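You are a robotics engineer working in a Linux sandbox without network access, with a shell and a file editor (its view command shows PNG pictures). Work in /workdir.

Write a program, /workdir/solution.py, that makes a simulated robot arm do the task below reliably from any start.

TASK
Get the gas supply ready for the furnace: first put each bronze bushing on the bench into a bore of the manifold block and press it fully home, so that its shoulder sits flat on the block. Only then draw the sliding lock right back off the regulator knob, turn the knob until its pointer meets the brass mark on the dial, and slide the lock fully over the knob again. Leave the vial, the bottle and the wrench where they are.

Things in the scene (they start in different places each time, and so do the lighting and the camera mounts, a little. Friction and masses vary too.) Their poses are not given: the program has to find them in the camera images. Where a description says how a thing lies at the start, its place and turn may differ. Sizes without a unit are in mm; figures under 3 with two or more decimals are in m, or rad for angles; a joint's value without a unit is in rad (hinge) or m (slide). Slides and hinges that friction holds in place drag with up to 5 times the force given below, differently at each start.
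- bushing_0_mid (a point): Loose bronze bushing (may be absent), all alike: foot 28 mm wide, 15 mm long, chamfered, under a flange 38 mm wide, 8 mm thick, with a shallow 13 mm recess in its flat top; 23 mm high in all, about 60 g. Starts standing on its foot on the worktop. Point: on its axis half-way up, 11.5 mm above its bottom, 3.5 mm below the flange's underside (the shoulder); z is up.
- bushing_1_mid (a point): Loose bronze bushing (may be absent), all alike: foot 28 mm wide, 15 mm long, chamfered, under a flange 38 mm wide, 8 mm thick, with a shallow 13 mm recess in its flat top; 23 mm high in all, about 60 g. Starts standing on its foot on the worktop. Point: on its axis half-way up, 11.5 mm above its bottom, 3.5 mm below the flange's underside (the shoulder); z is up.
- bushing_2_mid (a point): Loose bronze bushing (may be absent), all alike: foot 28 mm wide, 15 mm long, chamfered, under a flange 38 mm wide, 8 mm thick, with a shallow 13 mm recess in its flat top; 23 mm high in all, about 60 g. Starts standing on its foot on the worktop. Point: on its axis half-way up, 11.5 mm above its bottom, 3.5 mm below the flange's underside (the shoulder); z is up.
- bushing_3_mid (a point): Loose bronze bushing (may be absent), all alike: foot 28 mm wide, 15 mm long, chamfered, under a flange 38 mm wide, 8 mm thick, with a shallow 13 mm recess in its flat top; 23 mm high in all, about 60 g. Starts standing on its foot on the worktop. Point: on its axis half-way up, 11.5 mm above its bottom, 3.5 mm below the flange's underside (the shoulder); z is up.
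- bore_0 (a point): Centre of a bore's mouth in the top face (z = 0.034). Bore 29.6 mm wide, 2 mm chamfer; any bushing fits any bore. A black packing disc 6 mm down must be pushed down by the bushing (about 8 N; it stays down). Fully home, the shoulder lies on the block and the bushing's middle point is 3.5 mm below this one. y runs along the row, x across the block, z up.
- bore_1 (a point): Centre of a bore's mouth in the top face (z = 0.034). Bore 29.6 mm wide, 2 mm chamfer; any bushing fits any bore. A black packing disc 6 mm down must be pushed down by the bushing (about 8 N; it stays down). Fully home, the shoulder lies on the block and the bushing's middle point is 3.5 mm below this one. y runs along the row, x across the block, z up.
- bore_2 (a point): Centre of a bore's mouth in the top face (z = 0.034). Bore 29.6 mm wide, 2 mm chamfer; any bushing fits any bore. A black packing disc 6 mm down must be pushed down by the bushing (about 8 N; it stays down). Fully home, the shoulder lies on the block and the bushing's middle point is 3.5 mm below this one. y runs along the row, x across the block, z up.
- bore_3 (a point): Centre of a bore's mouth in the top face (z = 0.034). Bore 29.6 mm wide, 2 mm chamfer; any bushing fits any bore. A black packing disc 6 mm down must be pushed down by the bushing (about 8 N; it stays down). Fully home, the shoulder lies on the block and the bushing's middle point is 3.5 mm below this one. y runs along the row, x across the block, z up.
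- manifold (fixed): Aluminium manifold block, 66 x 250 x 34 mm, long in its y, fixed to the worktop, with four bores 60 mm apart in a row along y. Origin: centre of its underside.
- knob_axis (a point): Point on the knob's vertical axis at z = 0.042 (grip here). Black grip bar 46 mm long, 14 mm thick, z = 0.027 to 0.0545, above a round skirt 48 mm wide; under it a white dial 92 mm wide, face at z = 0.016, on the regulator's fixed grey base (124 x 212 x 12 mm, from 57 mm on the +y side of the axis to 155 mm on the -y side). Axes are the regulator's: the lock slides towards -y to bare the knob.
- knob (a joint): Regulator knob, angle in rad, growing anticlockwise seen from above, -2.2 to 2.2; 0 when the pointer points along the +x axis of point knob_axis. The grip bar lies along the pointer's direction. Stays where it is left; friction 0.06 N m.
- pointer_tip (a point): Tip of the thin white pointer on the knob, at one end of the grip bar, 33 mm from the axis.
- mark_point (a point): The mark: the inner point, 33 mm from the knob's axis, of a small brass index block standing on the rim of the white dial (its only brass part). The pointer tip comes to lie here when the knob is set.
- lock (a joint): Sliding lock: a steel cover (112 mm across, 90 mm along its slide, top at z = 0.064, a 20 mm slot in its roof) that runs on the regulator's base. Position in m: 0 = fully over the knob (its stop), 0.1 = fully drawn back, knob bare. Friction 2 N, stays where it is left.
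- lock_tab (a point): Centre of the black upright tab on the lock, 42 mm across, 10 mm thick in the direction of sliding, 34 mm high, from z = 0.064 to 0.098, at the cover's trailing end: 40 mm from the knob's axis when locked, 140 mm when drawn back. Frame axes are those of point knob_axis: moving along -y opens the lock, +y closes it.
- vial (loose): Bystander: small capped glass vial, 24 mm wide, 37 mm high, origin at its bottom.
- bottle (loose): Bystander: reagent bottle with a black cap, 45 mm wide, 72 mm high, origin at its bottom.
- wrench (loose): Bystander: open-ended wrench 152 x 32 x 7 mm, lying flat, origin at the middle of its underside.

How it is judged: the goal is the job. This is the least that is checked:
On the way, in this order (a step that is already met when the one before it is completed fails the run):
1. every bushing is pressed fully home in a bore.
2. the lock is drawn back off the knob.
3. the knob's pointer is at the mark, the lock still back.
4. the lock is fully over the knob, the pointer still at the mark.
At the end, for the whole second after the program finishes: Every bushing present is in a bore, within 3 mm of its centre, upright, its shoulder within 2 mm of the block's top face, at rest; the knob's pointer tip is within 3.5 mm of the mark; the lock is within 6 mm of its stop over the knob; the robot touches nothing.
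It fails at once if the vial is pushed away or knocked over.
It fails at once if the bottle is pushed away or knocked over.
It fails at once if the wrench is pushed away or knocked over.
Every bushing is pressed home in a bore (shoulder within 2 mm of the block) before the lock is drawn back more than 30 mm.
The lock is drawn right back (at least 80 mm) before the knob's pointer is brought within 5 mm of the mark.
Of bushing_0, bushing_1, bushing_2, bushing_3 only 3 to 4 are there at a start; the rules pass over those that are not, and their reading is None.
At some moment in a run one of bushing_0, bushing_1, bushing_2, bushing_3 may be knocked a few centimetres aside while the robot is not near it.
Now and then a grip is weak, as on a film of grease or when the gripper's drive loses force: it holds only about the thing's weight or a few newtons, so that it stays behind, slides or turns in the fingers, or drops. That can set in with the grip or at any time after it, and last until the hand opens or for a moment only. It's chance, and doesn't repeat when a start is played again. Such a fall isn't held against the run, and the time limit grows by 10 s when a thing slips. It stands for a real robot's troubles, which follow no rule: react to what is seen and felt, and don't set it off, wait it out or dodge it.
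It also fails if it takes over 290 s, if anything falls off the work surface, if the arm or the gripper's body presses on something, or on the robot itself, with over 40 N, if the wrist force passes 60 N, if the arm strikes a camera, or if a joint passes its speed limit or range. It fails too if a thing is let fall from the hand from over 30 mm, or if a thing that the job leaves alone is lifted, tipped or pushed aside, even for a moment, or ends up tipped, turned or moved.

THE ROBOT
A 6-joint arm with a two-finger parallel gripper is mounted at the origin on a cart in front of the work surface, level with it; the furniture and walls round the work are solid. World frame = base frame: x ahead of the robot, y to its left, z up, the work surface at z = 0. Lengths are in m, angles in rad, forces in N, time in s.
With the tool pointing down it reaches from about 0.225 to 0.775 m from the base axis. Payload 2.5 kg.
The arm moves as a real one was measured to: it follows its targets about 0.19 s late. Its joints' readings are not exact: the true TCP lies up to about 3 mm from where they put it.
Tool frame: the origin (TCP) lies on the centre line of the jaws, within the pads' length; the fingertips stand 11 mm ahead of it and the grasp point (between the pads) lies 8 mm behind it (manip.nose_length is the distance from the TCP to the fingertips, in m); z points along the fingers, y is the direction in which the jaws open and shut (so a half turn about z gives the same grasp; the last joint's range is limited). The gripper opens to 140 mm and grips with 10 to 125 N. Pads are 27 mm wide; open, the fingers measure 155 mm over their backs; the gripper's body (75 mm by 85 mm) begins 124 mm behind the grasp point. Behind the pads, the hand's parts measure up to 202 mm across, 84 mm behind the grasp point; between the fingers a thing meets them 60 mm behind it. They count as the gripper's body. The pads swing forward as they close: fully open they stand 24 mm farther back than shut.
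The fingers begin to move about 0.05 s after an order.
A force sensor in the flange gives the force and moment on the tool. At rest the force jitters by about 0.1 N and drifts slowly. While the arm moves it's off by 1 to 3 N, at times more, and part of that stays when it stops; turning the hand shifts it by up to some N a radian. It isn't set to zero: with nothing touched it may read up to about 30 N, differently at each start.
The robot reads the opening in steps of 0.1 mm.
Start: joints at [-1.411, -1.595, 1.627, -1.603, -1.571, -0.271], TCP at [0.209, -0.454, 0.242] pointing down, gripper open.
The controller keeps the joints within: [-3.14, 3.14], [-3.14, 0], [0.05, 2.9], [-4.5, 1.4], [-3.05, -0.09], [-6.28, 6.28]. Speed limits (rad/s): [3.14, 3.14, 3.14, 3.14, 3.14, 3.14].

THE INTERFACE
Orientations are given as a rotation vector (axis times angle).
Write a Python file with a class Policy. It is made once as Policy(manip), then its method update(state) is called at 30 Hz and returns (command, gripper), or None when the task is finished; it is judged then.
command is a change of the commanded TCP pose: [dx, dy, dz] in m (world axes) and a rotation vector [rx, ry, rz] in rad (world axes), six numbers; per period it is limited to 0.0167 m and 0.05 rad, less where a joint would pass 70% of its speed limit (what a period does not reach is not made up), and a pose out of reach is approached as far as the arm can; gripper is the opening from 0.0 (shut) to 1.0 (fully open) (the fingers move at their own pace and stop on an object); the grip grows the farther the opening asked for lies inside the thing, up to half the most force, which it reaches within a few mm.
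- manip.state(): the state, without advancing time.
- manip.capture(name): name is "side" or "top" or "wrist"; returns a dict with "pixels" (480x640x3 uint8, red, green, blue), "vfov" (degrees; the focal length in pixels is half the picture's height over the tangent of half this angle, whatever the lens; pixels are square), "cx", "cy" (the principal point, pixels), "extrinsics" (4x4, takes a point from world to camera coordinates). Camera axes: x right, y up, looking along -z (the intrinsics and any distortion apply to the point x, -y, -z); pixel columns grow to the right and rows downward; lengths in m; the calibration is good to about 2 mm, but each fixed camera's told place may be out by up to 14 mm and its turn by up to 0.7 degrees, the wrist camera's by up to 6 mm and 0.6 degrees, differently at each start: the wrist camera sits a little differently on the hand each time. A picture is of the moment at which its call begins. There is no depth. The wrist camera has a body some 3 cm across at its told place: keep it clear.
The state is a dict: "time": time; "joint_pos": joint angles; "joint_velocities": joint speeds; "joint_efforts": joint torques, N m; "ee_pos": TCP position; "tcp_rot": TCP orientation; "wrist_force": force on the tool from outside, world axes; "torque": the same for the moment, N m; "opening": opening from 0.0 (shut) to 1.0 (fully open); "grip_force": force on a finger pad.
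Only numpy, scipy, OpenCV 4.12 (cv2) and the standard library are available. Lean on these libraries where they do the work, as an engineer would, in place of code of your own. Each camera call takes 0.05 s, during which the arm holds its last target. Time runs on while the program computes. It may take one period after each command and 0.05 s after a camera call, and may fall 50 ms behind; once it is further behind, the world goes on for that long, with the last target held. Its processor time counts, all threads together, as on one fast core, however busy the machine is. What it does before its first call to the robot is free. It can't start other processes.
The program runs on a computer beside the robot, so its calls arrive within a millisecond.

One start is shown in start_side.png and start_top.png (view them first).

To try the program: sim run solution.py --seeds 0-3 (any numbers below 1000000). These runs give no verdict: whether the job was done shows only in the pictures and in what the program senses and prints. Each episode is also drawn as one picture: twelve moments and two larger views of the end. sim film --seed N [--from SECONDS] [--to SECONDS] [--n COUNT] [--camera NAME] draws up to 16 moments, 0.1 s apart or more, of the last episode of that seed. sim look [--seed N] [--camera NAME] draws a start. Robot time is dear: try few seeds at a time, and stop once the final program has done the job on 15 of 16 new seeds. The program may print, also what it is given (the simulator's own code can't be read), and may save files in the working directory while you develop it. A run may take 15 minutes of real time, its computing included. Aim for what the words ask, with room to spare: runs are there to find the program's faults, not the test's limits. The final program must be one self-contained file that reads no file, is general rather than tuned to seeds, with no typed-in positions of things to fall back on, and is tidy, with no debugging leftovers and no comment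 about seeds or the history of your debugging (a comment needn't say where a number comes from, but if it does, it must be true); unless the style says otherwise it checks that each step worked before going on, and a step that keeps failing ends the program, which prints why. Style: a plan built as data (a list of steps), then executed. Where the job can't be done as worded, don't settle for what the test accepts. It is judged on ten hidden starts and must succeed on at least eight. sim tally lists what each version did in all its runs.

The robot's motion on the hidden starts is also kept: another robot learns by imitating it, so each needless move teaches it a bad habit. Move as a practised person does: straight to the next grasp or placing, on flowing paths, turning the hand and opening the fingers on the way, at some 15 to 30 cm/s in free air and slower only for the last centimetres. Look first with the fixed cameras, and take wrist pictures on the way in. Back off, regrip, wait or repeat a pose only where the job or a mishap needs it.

View /workdir/start_side.png

View /workdir/start_top.png

```bash
cd /workdir; ls -la; sim --help; sim run --help; sim look --help; sim film --help; nproc; python3 -c "import cv2, scipy, numpy; print(cv2.__version__, scipy.__version__, numpy.__version__)"
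```

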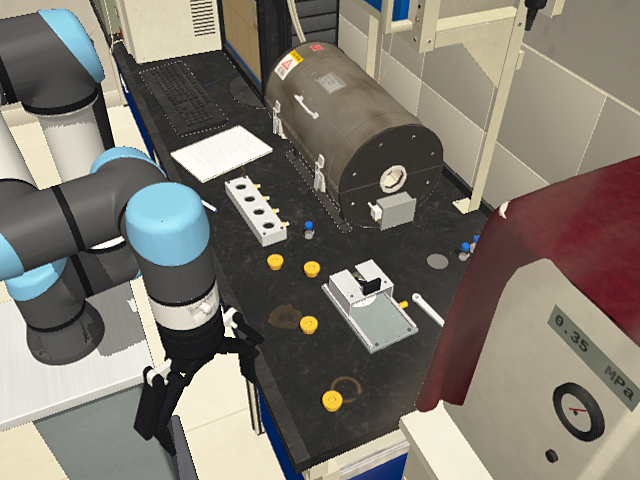

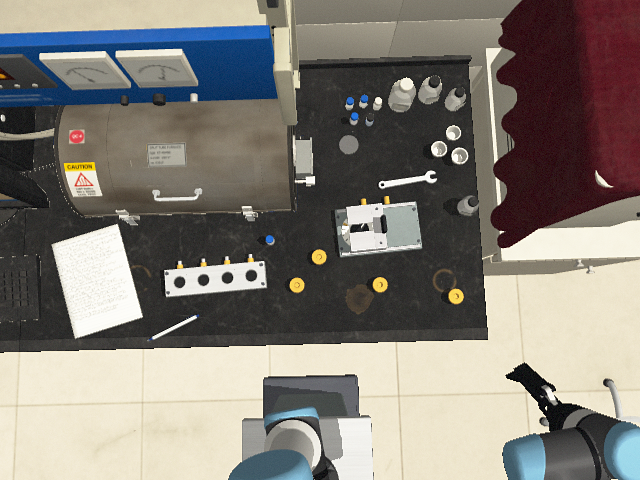

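```text
total 996
drwxr-xr-x  3 agent agent   4096 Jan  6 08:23 .
drwxr-xr-x 23 root  root    4096 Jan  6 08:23 ..
drwxr-xr-x  2 agent agent   4096 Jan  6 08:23 pics
-rw-r--r--  1 agent agent 497791 Jan  1  1970 start_side.png
-rw-r--r--  1 agent agent 503856 Jan  1  1970 start_top.png
usage: sim [-h] {run,look,film,tally} ...

positional arguments:
  {run,look,film,tally}

options:
  -h, --help            show this help message and exit
usage: sim run [-h] [--seeds SEEDS] [--film] program

positional arguments:
  program

options:
  -h, --help     show this help message and exit
  --seeds SEEDS
  --film
usage: sim look [-h] [--seed SEED] [--camera CAMERA]

options:
  -h, --help       show this help message and exit
  --seed SEED
  --camera CAMERA
usage: sim film [-h] [--seed SEED] [--from START] [--to STOP] [--n N]
                [--camera CAMERA]

options:
  -h, --help       show this help message and exit
  --seed SEED
  --from START
  --to STOP
  --n N
  --camera CAMERA
4
4.12.0 1.16.1 2.3.5
```

```bash
cd /workdir; for s in 0 1 2 3 4 5; do sim look --seed $s --camera top; done; sim look --seed 0 --camera wrist; sim look --seed 0; ls -la pics; sim tally
```

```text
picture: /workdir/pics/look_1.png
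picture: /workdir/pics/look_2.png
picture: /workdir/pics/look_3.png
picture: /workdir/pics/look_4.png
picture: /workdir/pics/look_5.png
picture: /workdir/pics/look_6.png
picture: /workdir/pics/look_7.png
picture: /workdir/pics/look_8.png
total 3968
drwxr-xr-x 2 agent agent   4096 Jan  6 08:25 .
drwxr-xr-x 3 agent agent   4096 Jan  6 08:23 ..
-rw-r--r-- 1 agent agent 499002 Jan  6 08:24 look_1.png
-rw-r--r-- 1 agent agent 503783 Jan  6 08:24 look_2.png
-rw-r--r-- 1 agent agent 505359 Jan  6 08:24 look_3.png
-rw-r--r-- 1 agent agent 504031 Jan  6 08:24 look_4.png
-rw-r--r-- 1 agent agent 508934 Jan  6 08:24 look_5.png
-rw-r--r-- 1 agent agent 498592 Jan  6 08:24 look_6.png
-rw-r--r-- 1 agent agent 527467 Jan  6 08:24 look_7.png
-rw-r--r-- 1 agent agent 493869 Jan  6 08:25 look_8.png
no runs yet
```

```bash
cd /workdir; python3 -c "
import cv2,numpy as np
I=[cv2.imread(f'pics/look_{i}.png') for i in range(1,9)]
print([i.shape for i in I])
cv2.imwrite('m.png',np.vstack([np.hstack(I[0:2]),np.hstack(I[2:4]),np.hstack(I[4:6]),np.hstack(I[6:8])]))"
```

View /workdir/m.png

```text
[(480, 640, 3), (480, 640, 3), (480, 640, 3), (480, 640, 3), (480, 640, 3), (480, 640, 3), (480, 640, 3), (480, 640, 3)]
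```

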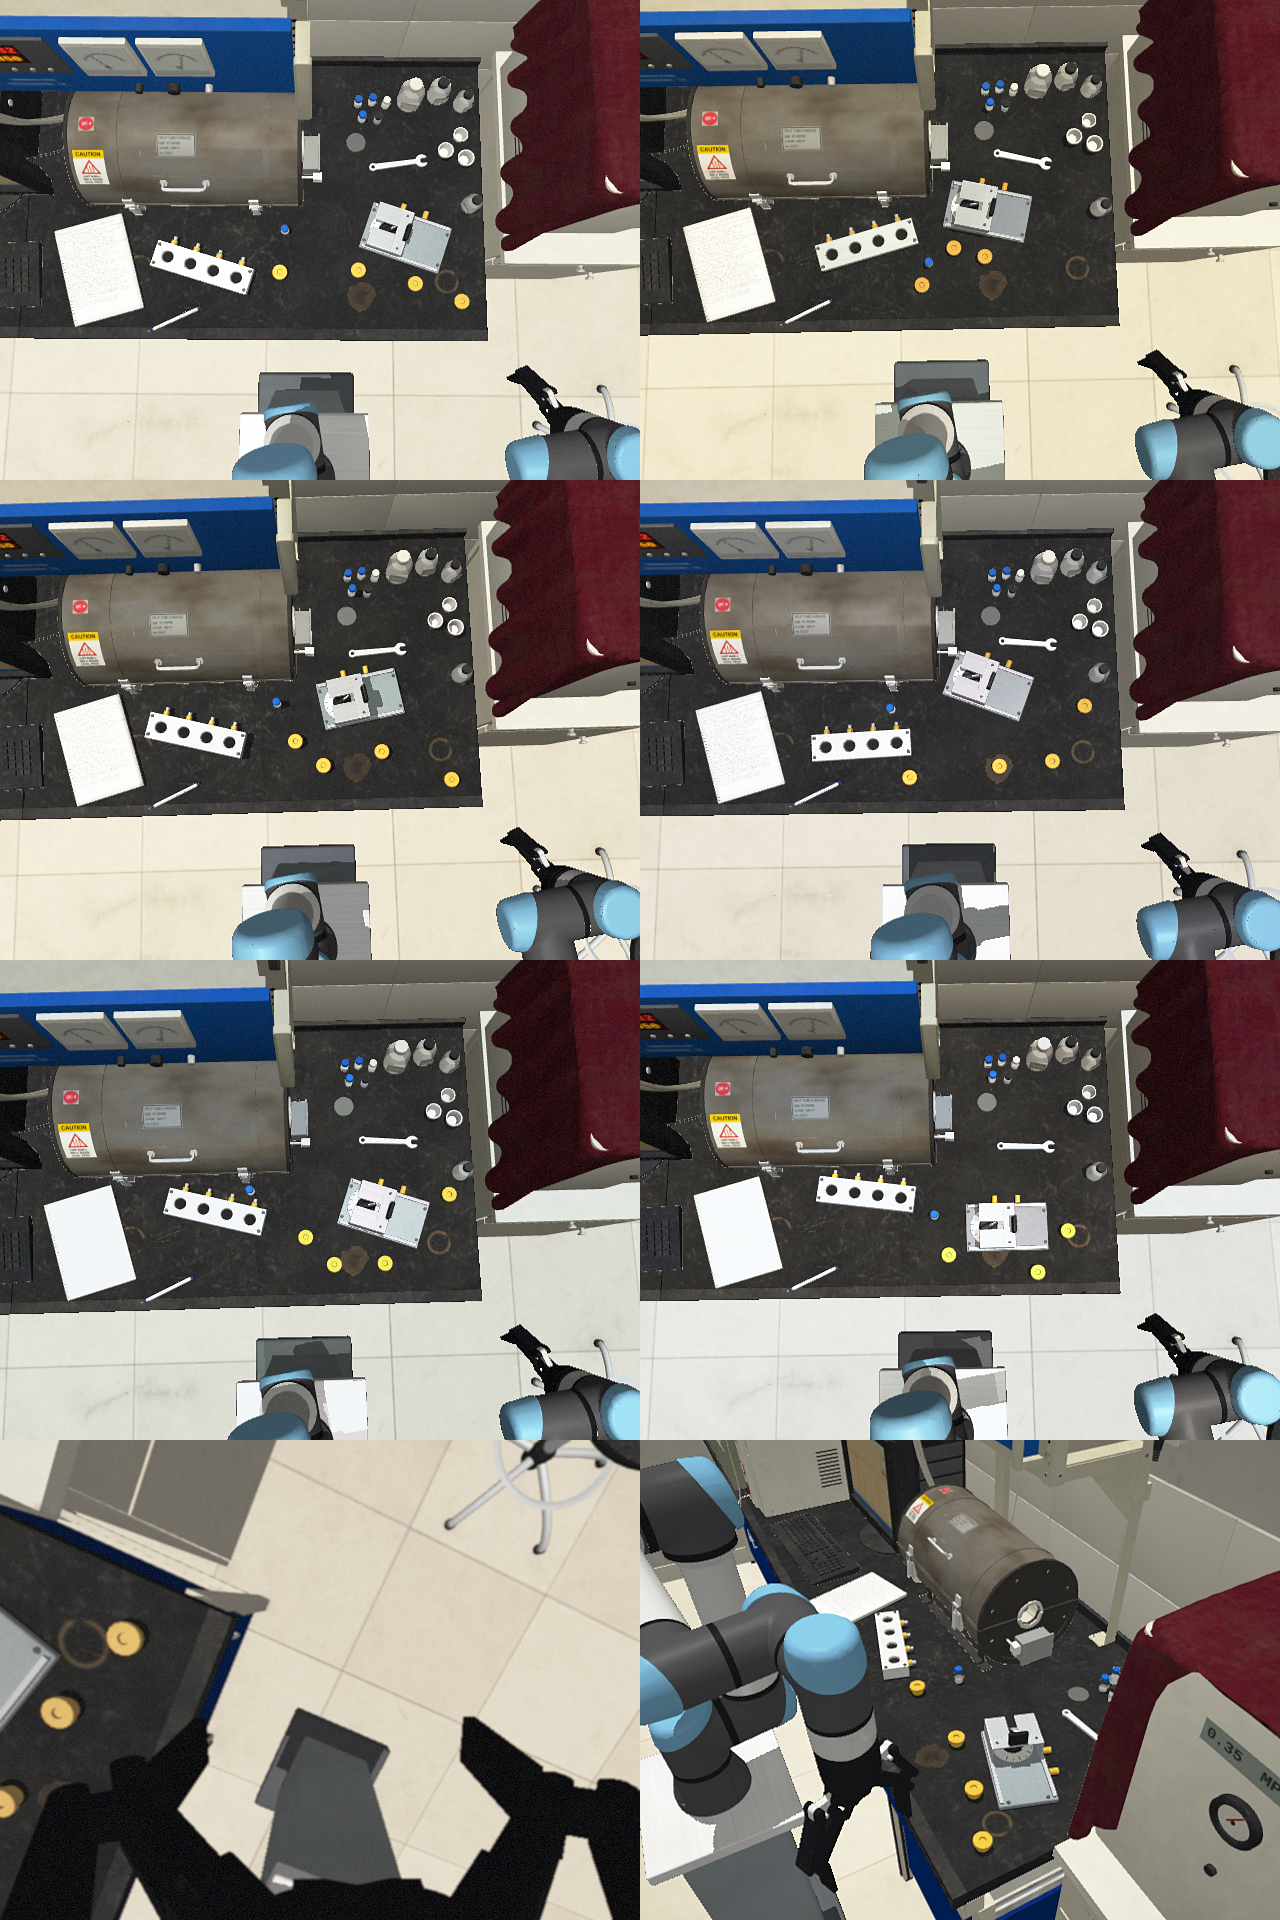

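```bash
cd /workdir; mkdir -p d; cat > probe0.py <<'E'
import numpy as np, pickle, time
class Policy:
    def __init__(s, m):
        s.m=m
        print([a for a in dir(m) if not a.startswith('_')], m.nose_length)
    def update(s, st):
        np.set_printoptions(precision=4,suppress=True)
        print(st)
        out={'st':st}
        for n in ('top','side','wrist'):
            c=s.m.capture(n); out[n]=c
            print(n,{k:v for k,v in c.items() if k!='pixels'}, np.linalg.inv(c['extrinsics']))
        pickle.dump(out,open('d/start_%d.pkl'%(time.time()*1000%1e8),'wb'))
        return None
E
sim run probe0.py --seeds 0-1; ls d
```

```text
seed 0: ran (1.45 s)
  peaks (forces smoothed over 0.04 s; joint_speed as a share of its limit): {'wrist_N': 0.03, 'joint_speed': 0.0}
  printed:
    ['MotionError', 'capture', 'nose_length', 'state'] 0.011
    {'time': 0.0, 'joint_pos': array([-1.4113, -1.5945,  1.6273, -1.6035, -1.5708, -0.2714]), 'joint_velocities': array([ 0.0019, -0.0011, -0.0037, -0.0015, -0.0033, -0.    ]), 'joint_efforts': array([  0.0098, -22.6917, -23.7039,  -2.6434,  -0.0001,   0.0031]), 'ee_pos': array([ 0.2088, -0.4543,  0.2422]), 'tcp_rot': array([-2.6449,  1.6952,  0.0001]), 'wrist_force': array([  4.2562,   7.8894, -13.1961]), 'torque': array([ 0.2495, -0.02  ,  0.0697]), 'grip_force': 0.0, 'opening': 1.0002142857142857}
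    top {'vfov': 47.95356407783865, 'cx': 310.5273256671016, 'cy': 236.67656772785932, 'extrinsics': array([[-0.003 , -1.    ,  0.0014, -0.0112],
           [ 0.9912, -0.0028,  0.132 , -0.5941],
           [-0.132 ,  0.0017,  0.9912, -1.3159],
           [ 0.    ,  0.    ,  0.    ,  1.    ]])} [[-0.003   0.9912 -0.132   0.4151]
     [-1.     -0.0028  0.0017 -0.0106]
     [ 0.0014  0.132   0.9912  1.3828]
     [ 0.      0.      0.      1.    ]]
    side {'vfov': 45.80271599994446, 'cx': 321.69161443688904, 'cy': 244.16362914544416, 'extrinsics': array([[ 0.8866, -0.4619, -0.0248, -0.5139],
           [ 0.3251,  0.5841,  0.7437, -0.2149],
           [-0.329 , -0.6674,  0.6681, -1.1984],
           [ 0.    ,  0.    ,  0.    ,  1.    ]])} [[ 0.8866  0.3251 -0.329   0.1312]
     [-0.4619  0.5841 -0.6674 -0.9116]
     [-0.0248  0.7437  0.6681  0.9477]
     [ 0.      0.      0.      1.    ]]
    wrist {'vfov': 64.74851050579777, 'cx': 320.03823970366204, 'cy': 243.6784069097144, 'extrinsics': array([[-0.9086, -0.4178, -0.0004,  0.0074],
           [ 0.408 , -0.8872, -0.2155, -0.46  ],
           [ 0.0897, -0.1959,  0.9765, -0.5675],
           [ 0.    ,  0.    ,  0.    ,  1.    ]])} [[-0.9086  0.408   0.0897  0.2453]
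     [-0.4178 -0.8872 -0.1959 -0.5162]
     [-0.0004 -0.2155  0.9765  0.455 ]
     [ 0.      0.      0.      1.    ]]
seed 1: ran (1.45 s)
  peaks (forces smoothed over 0.04 s; joint_speed as a share of its limit): {'wrist_N': 0.03, 'joint_speed': 0.0}
  printed:
    ['MotionError', 'capture', 'nose_length', 'state'] 0.011
    {'time': 0.0, 'joint_pos': array([-1.4113, -1.5945,  1.6272, -1.6035, -1.5708, -0.2713]), 'joint_velocities': array([-0.0007,  0.0007, -0.0031, -0.0001,  0.0037,  0.0032]), 'joint_efforts': array([  0.0115, -22.7016, -23.7002,  -2.6423,   0.0082,   0.0071]), 'ee_pos': array([ 0.2088, -0.4543,  0.2422]), 'tcp_rot': array([-2.6449,  1.6953, -0.    ]), 'wrist_force': array([ 1.0945, -7.7286, -3.4084]), 'torque': array([0.0276, 0.0095, 0.0047]), 'grip_force': 0.0, 'opening': 1.0002142857142857}
    top {'vfov': 47.95356407783865, 'cx': 310.5273256671016, 'cy': 236.67656772785932, 'extrinsics': array([[-0.0189, -0.9998, -0.0007, -0.0096],
           [ 0.9939, -0.0189,  0.1083, -0.5515],
           [-0.1083,  0.0013,  0.9941, -1.3201],
           [ 0.    ,  0.    ,  0.    ,  1.    ]])} [[-0.0189  0.9939 -0.1083  0.405 ]
     [-0.9998 -0.0189  0.0013 -0.0182]
     [-0.0007  0.1083  0.9941  1.372 ]
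     [ 0.      0.      0.      1.    ]]
    side {'vfov': 45.80271599994446, 'cx': 321.69161443688904, 'cy': 244.16362914544416, 'extrinsics': array([[ 0.8933, -0.4494, -0.0099, -0.5314],
           [ 0.3182,  0.6165,  0.7202, -0.1878],
           [-0.3176, -0.6465,  0.6937, -1.2135],
           [ 0.    ,  0.    ,  0.    ,  1.    ]])} [[ 0.8933  0.3182 -0.3176  0.149 ]
     [-0.4494  0.6165 -0.6465 -0.9075]
     [-0.0099  0.7202  0.6937  0.9718]
     [ 0.      0.      0.      1.    ]]
    wrist {'vfov': 64.74851050579777, 'cx': 320.03823970366204, 'cy': 243.6784069097144, 'extrinsics': array([[-0.9086, -0.4178, -0.0004,  0.0074],
           [ 0.408 , -0.8872, -0.2155, -0.46  ],
           [ 0.0897, -0.1959,  0.9765, -0.5675],
           [ 0.    ,  0.    ,  0.    ,  1.    ]])} [[-0.9086  0.408   0.0897  0.2453]
     [-0.4178 -0.8872 -0.1959 -0.5162]
     [-0.0004 -0.2155  0.9765  0.455 ]
     [ 0.      0.      0.      1.    ]]
2 run
start_23921210.pkl
start_23921312.pkl
```

```bash
cd /workdir; mv d/start_23921210.pkl d/s0.pkl; mv d/start_23921312.pkl d/s1.pkl; python3 -c "
import pickle,cv2,numpy as np
d=pickle.load(open('d/s0.pkl','rb'))
for n in ('top','side'):
    im=cv2.resize(d[n]['pixels'][...,::-1],None,fx=2.5,fy=2.5,interpolation=cv2.INTER_CUBIC)
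    cv2.imwrite(n+'.png',im)
"
```

View /workdir/top.png

View /workdir/side.png

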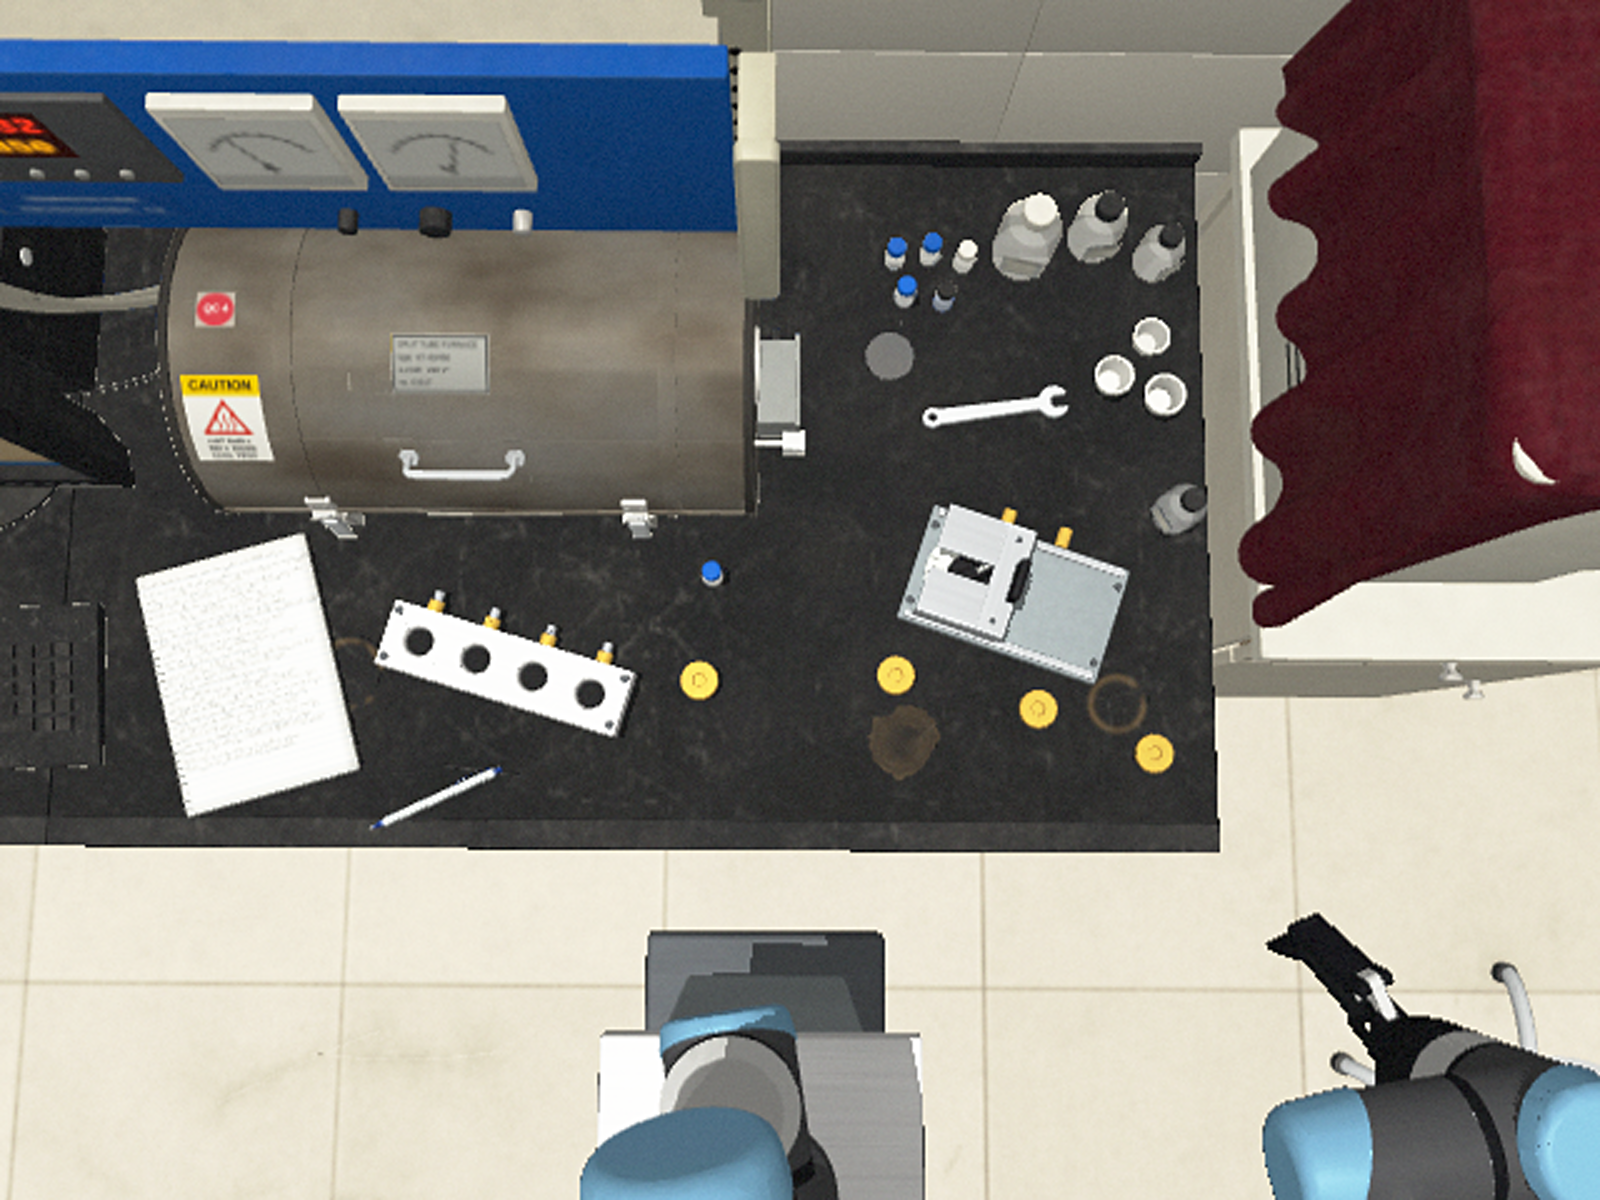

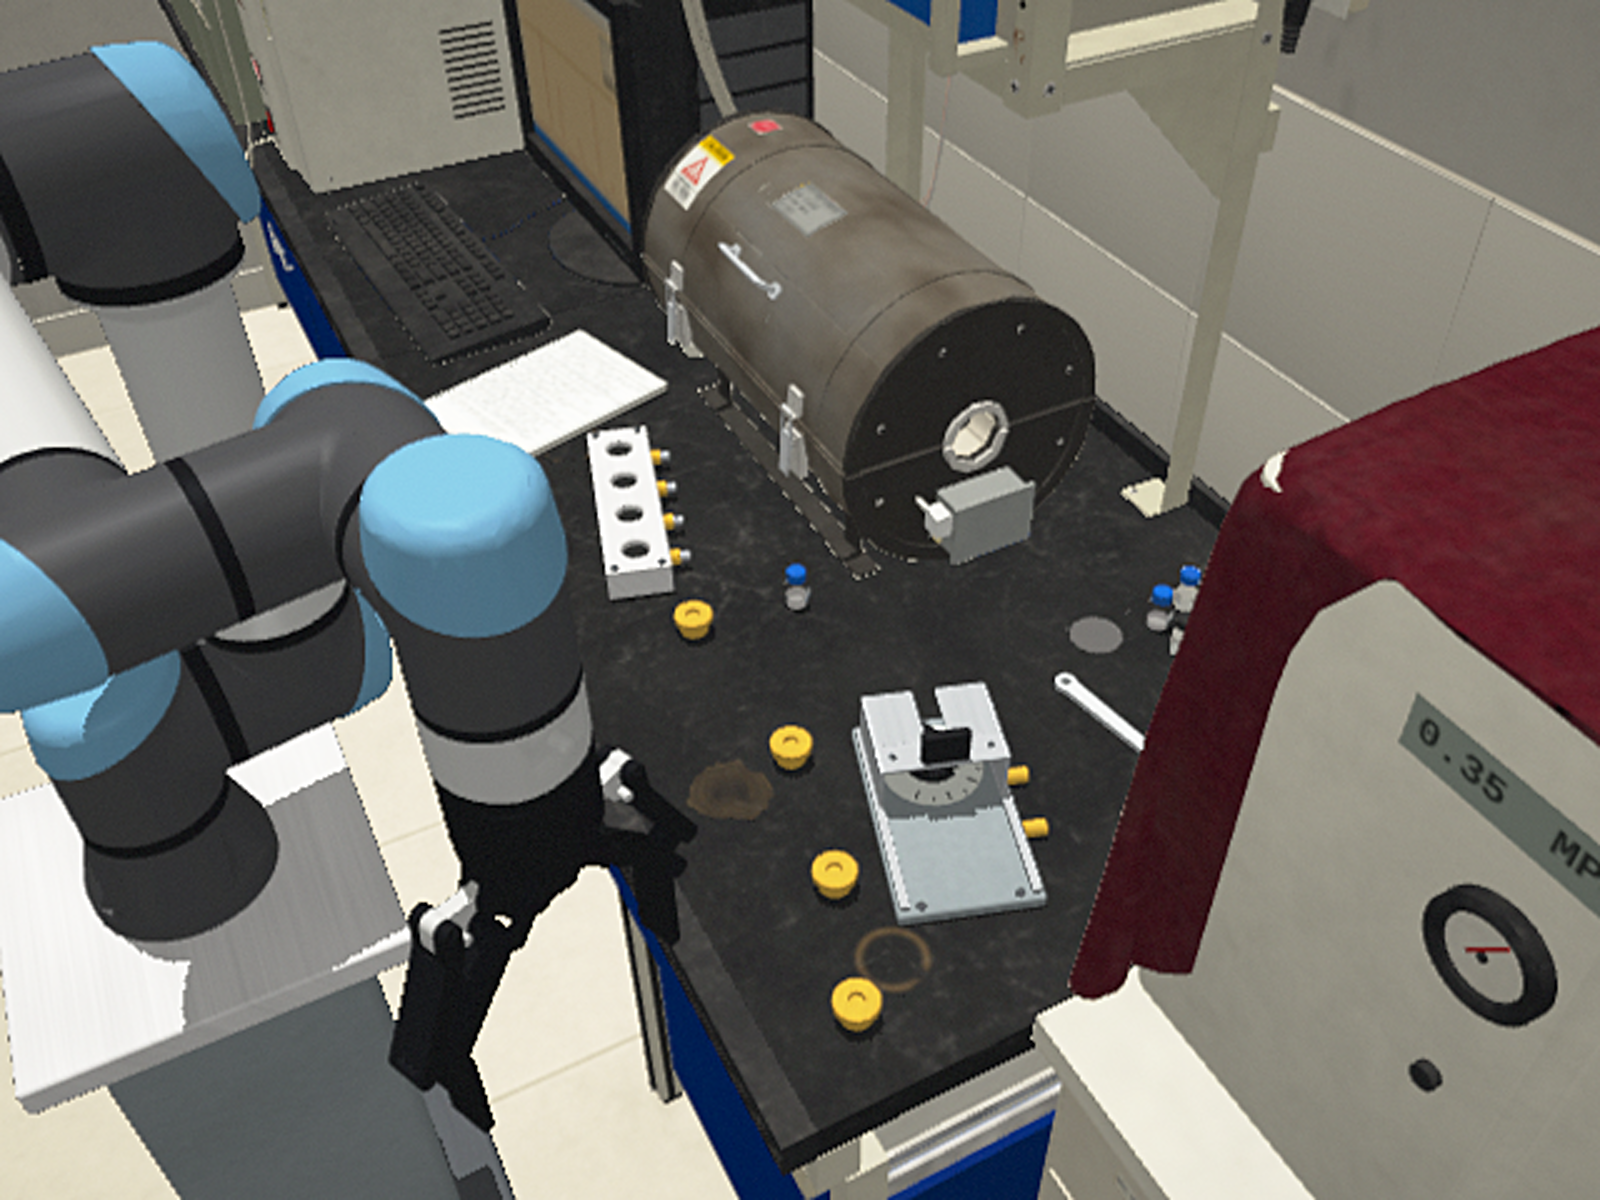

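```bash
cd /workdir; cat > g.py <<'E'
import numpy as np,pickle,cv2
np.set_printoptions(precision=4,suppress=True,linewidth=160)
def ray(c,uv):
    f=240/np.tan(np.radians(c['vfov'])/2); T=np.linalg.inv(c['extrinsics'])
    return T[:3,3],T[:3,:3]@np.array([(uv[0]-c['cx'])/f,-(uv[1]-c['cy'])/f,-1])
def onz(c,uv,z):
    o,d=ray(c,uv); return o+d*(z-o[2])/d[2]
def tri(l):
    A=0;b=0
    for c,uv in l:
        o,d=ray(c,uv); d=d/np.linalg.norm(d); P=np.eye(3)-np.outer(d,d); A=A+P;b=b+P@o
    return np.linalg.solve(A,b)
E
python3 -c "
from g import *
d=pickle.load(open('d/s0.pkl','rb'))
for n,a,b in [('bush',(699,680),(693,613)),('bush',(1154,753),(857,997)),('vial',(712,570),(796,572)),('handle',(510,473),(768,292)),('latch',(636,505),(794,390)),('latch2',(640,533),(790,470)),('boxknob',(795,442),(938,517)),('boxtop',(798,340),(1032,485)),('label',(440,362),(810,207)),('hoodtip',(1265,622),(1085,995)),('hoodtop',(1530,462),(1272,470)),('shelf',(760,296),(1030,112)),('tab',(1020,580),(945,730)),('bore0',(419,640),(619,448)),('bore3',(590,693),(635,548))]:
    print(n,tri([(d['top'],np.array(a)/2.5),(d['side'],np.array(b)/2.5)]))
print(onz(d['top'],(1190/2.5,497/2.5),.072),onz(d['top'],(1218/2.5,850/2.5),0),onz(d['top'],(600/2.5,514/2.5),.15))
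"
```

```text
bush [0.5001 0.0679 0.0152]
bush [ 0.4274 -0.3898  0.0195]
vial [0.6092 0.0548 0.0333]
handle [0.6647 0.2169 0.2498]
latch [0.6429 0.1147 0.2021]
latch2 [0.6362 0.1199 0.1067]
boxknob [ 0.7202 -0.0279  0.1173]
boxtop [ 0.8221 -0.0316  0.1196]
label [0.7439 0.2684 0.2991]
hoodtip [ 0.5553 -0.4911  0.0654]
hoodtop [ 0.6081 -0.502   0.5166]
shelf [ 0.7628 -0.0117  0.4833]
tab [ 0.5917 -0.2457  0.0931]
bore0 [0.539  0.3509 0.0245]
bore3 [0.4858 0.177  0.0255]
[ 0.6831 -0.4227  0.072 ] [ 0.3351 -0.4578  0.    ] [0.6526 0.1508 0.15  ]
```

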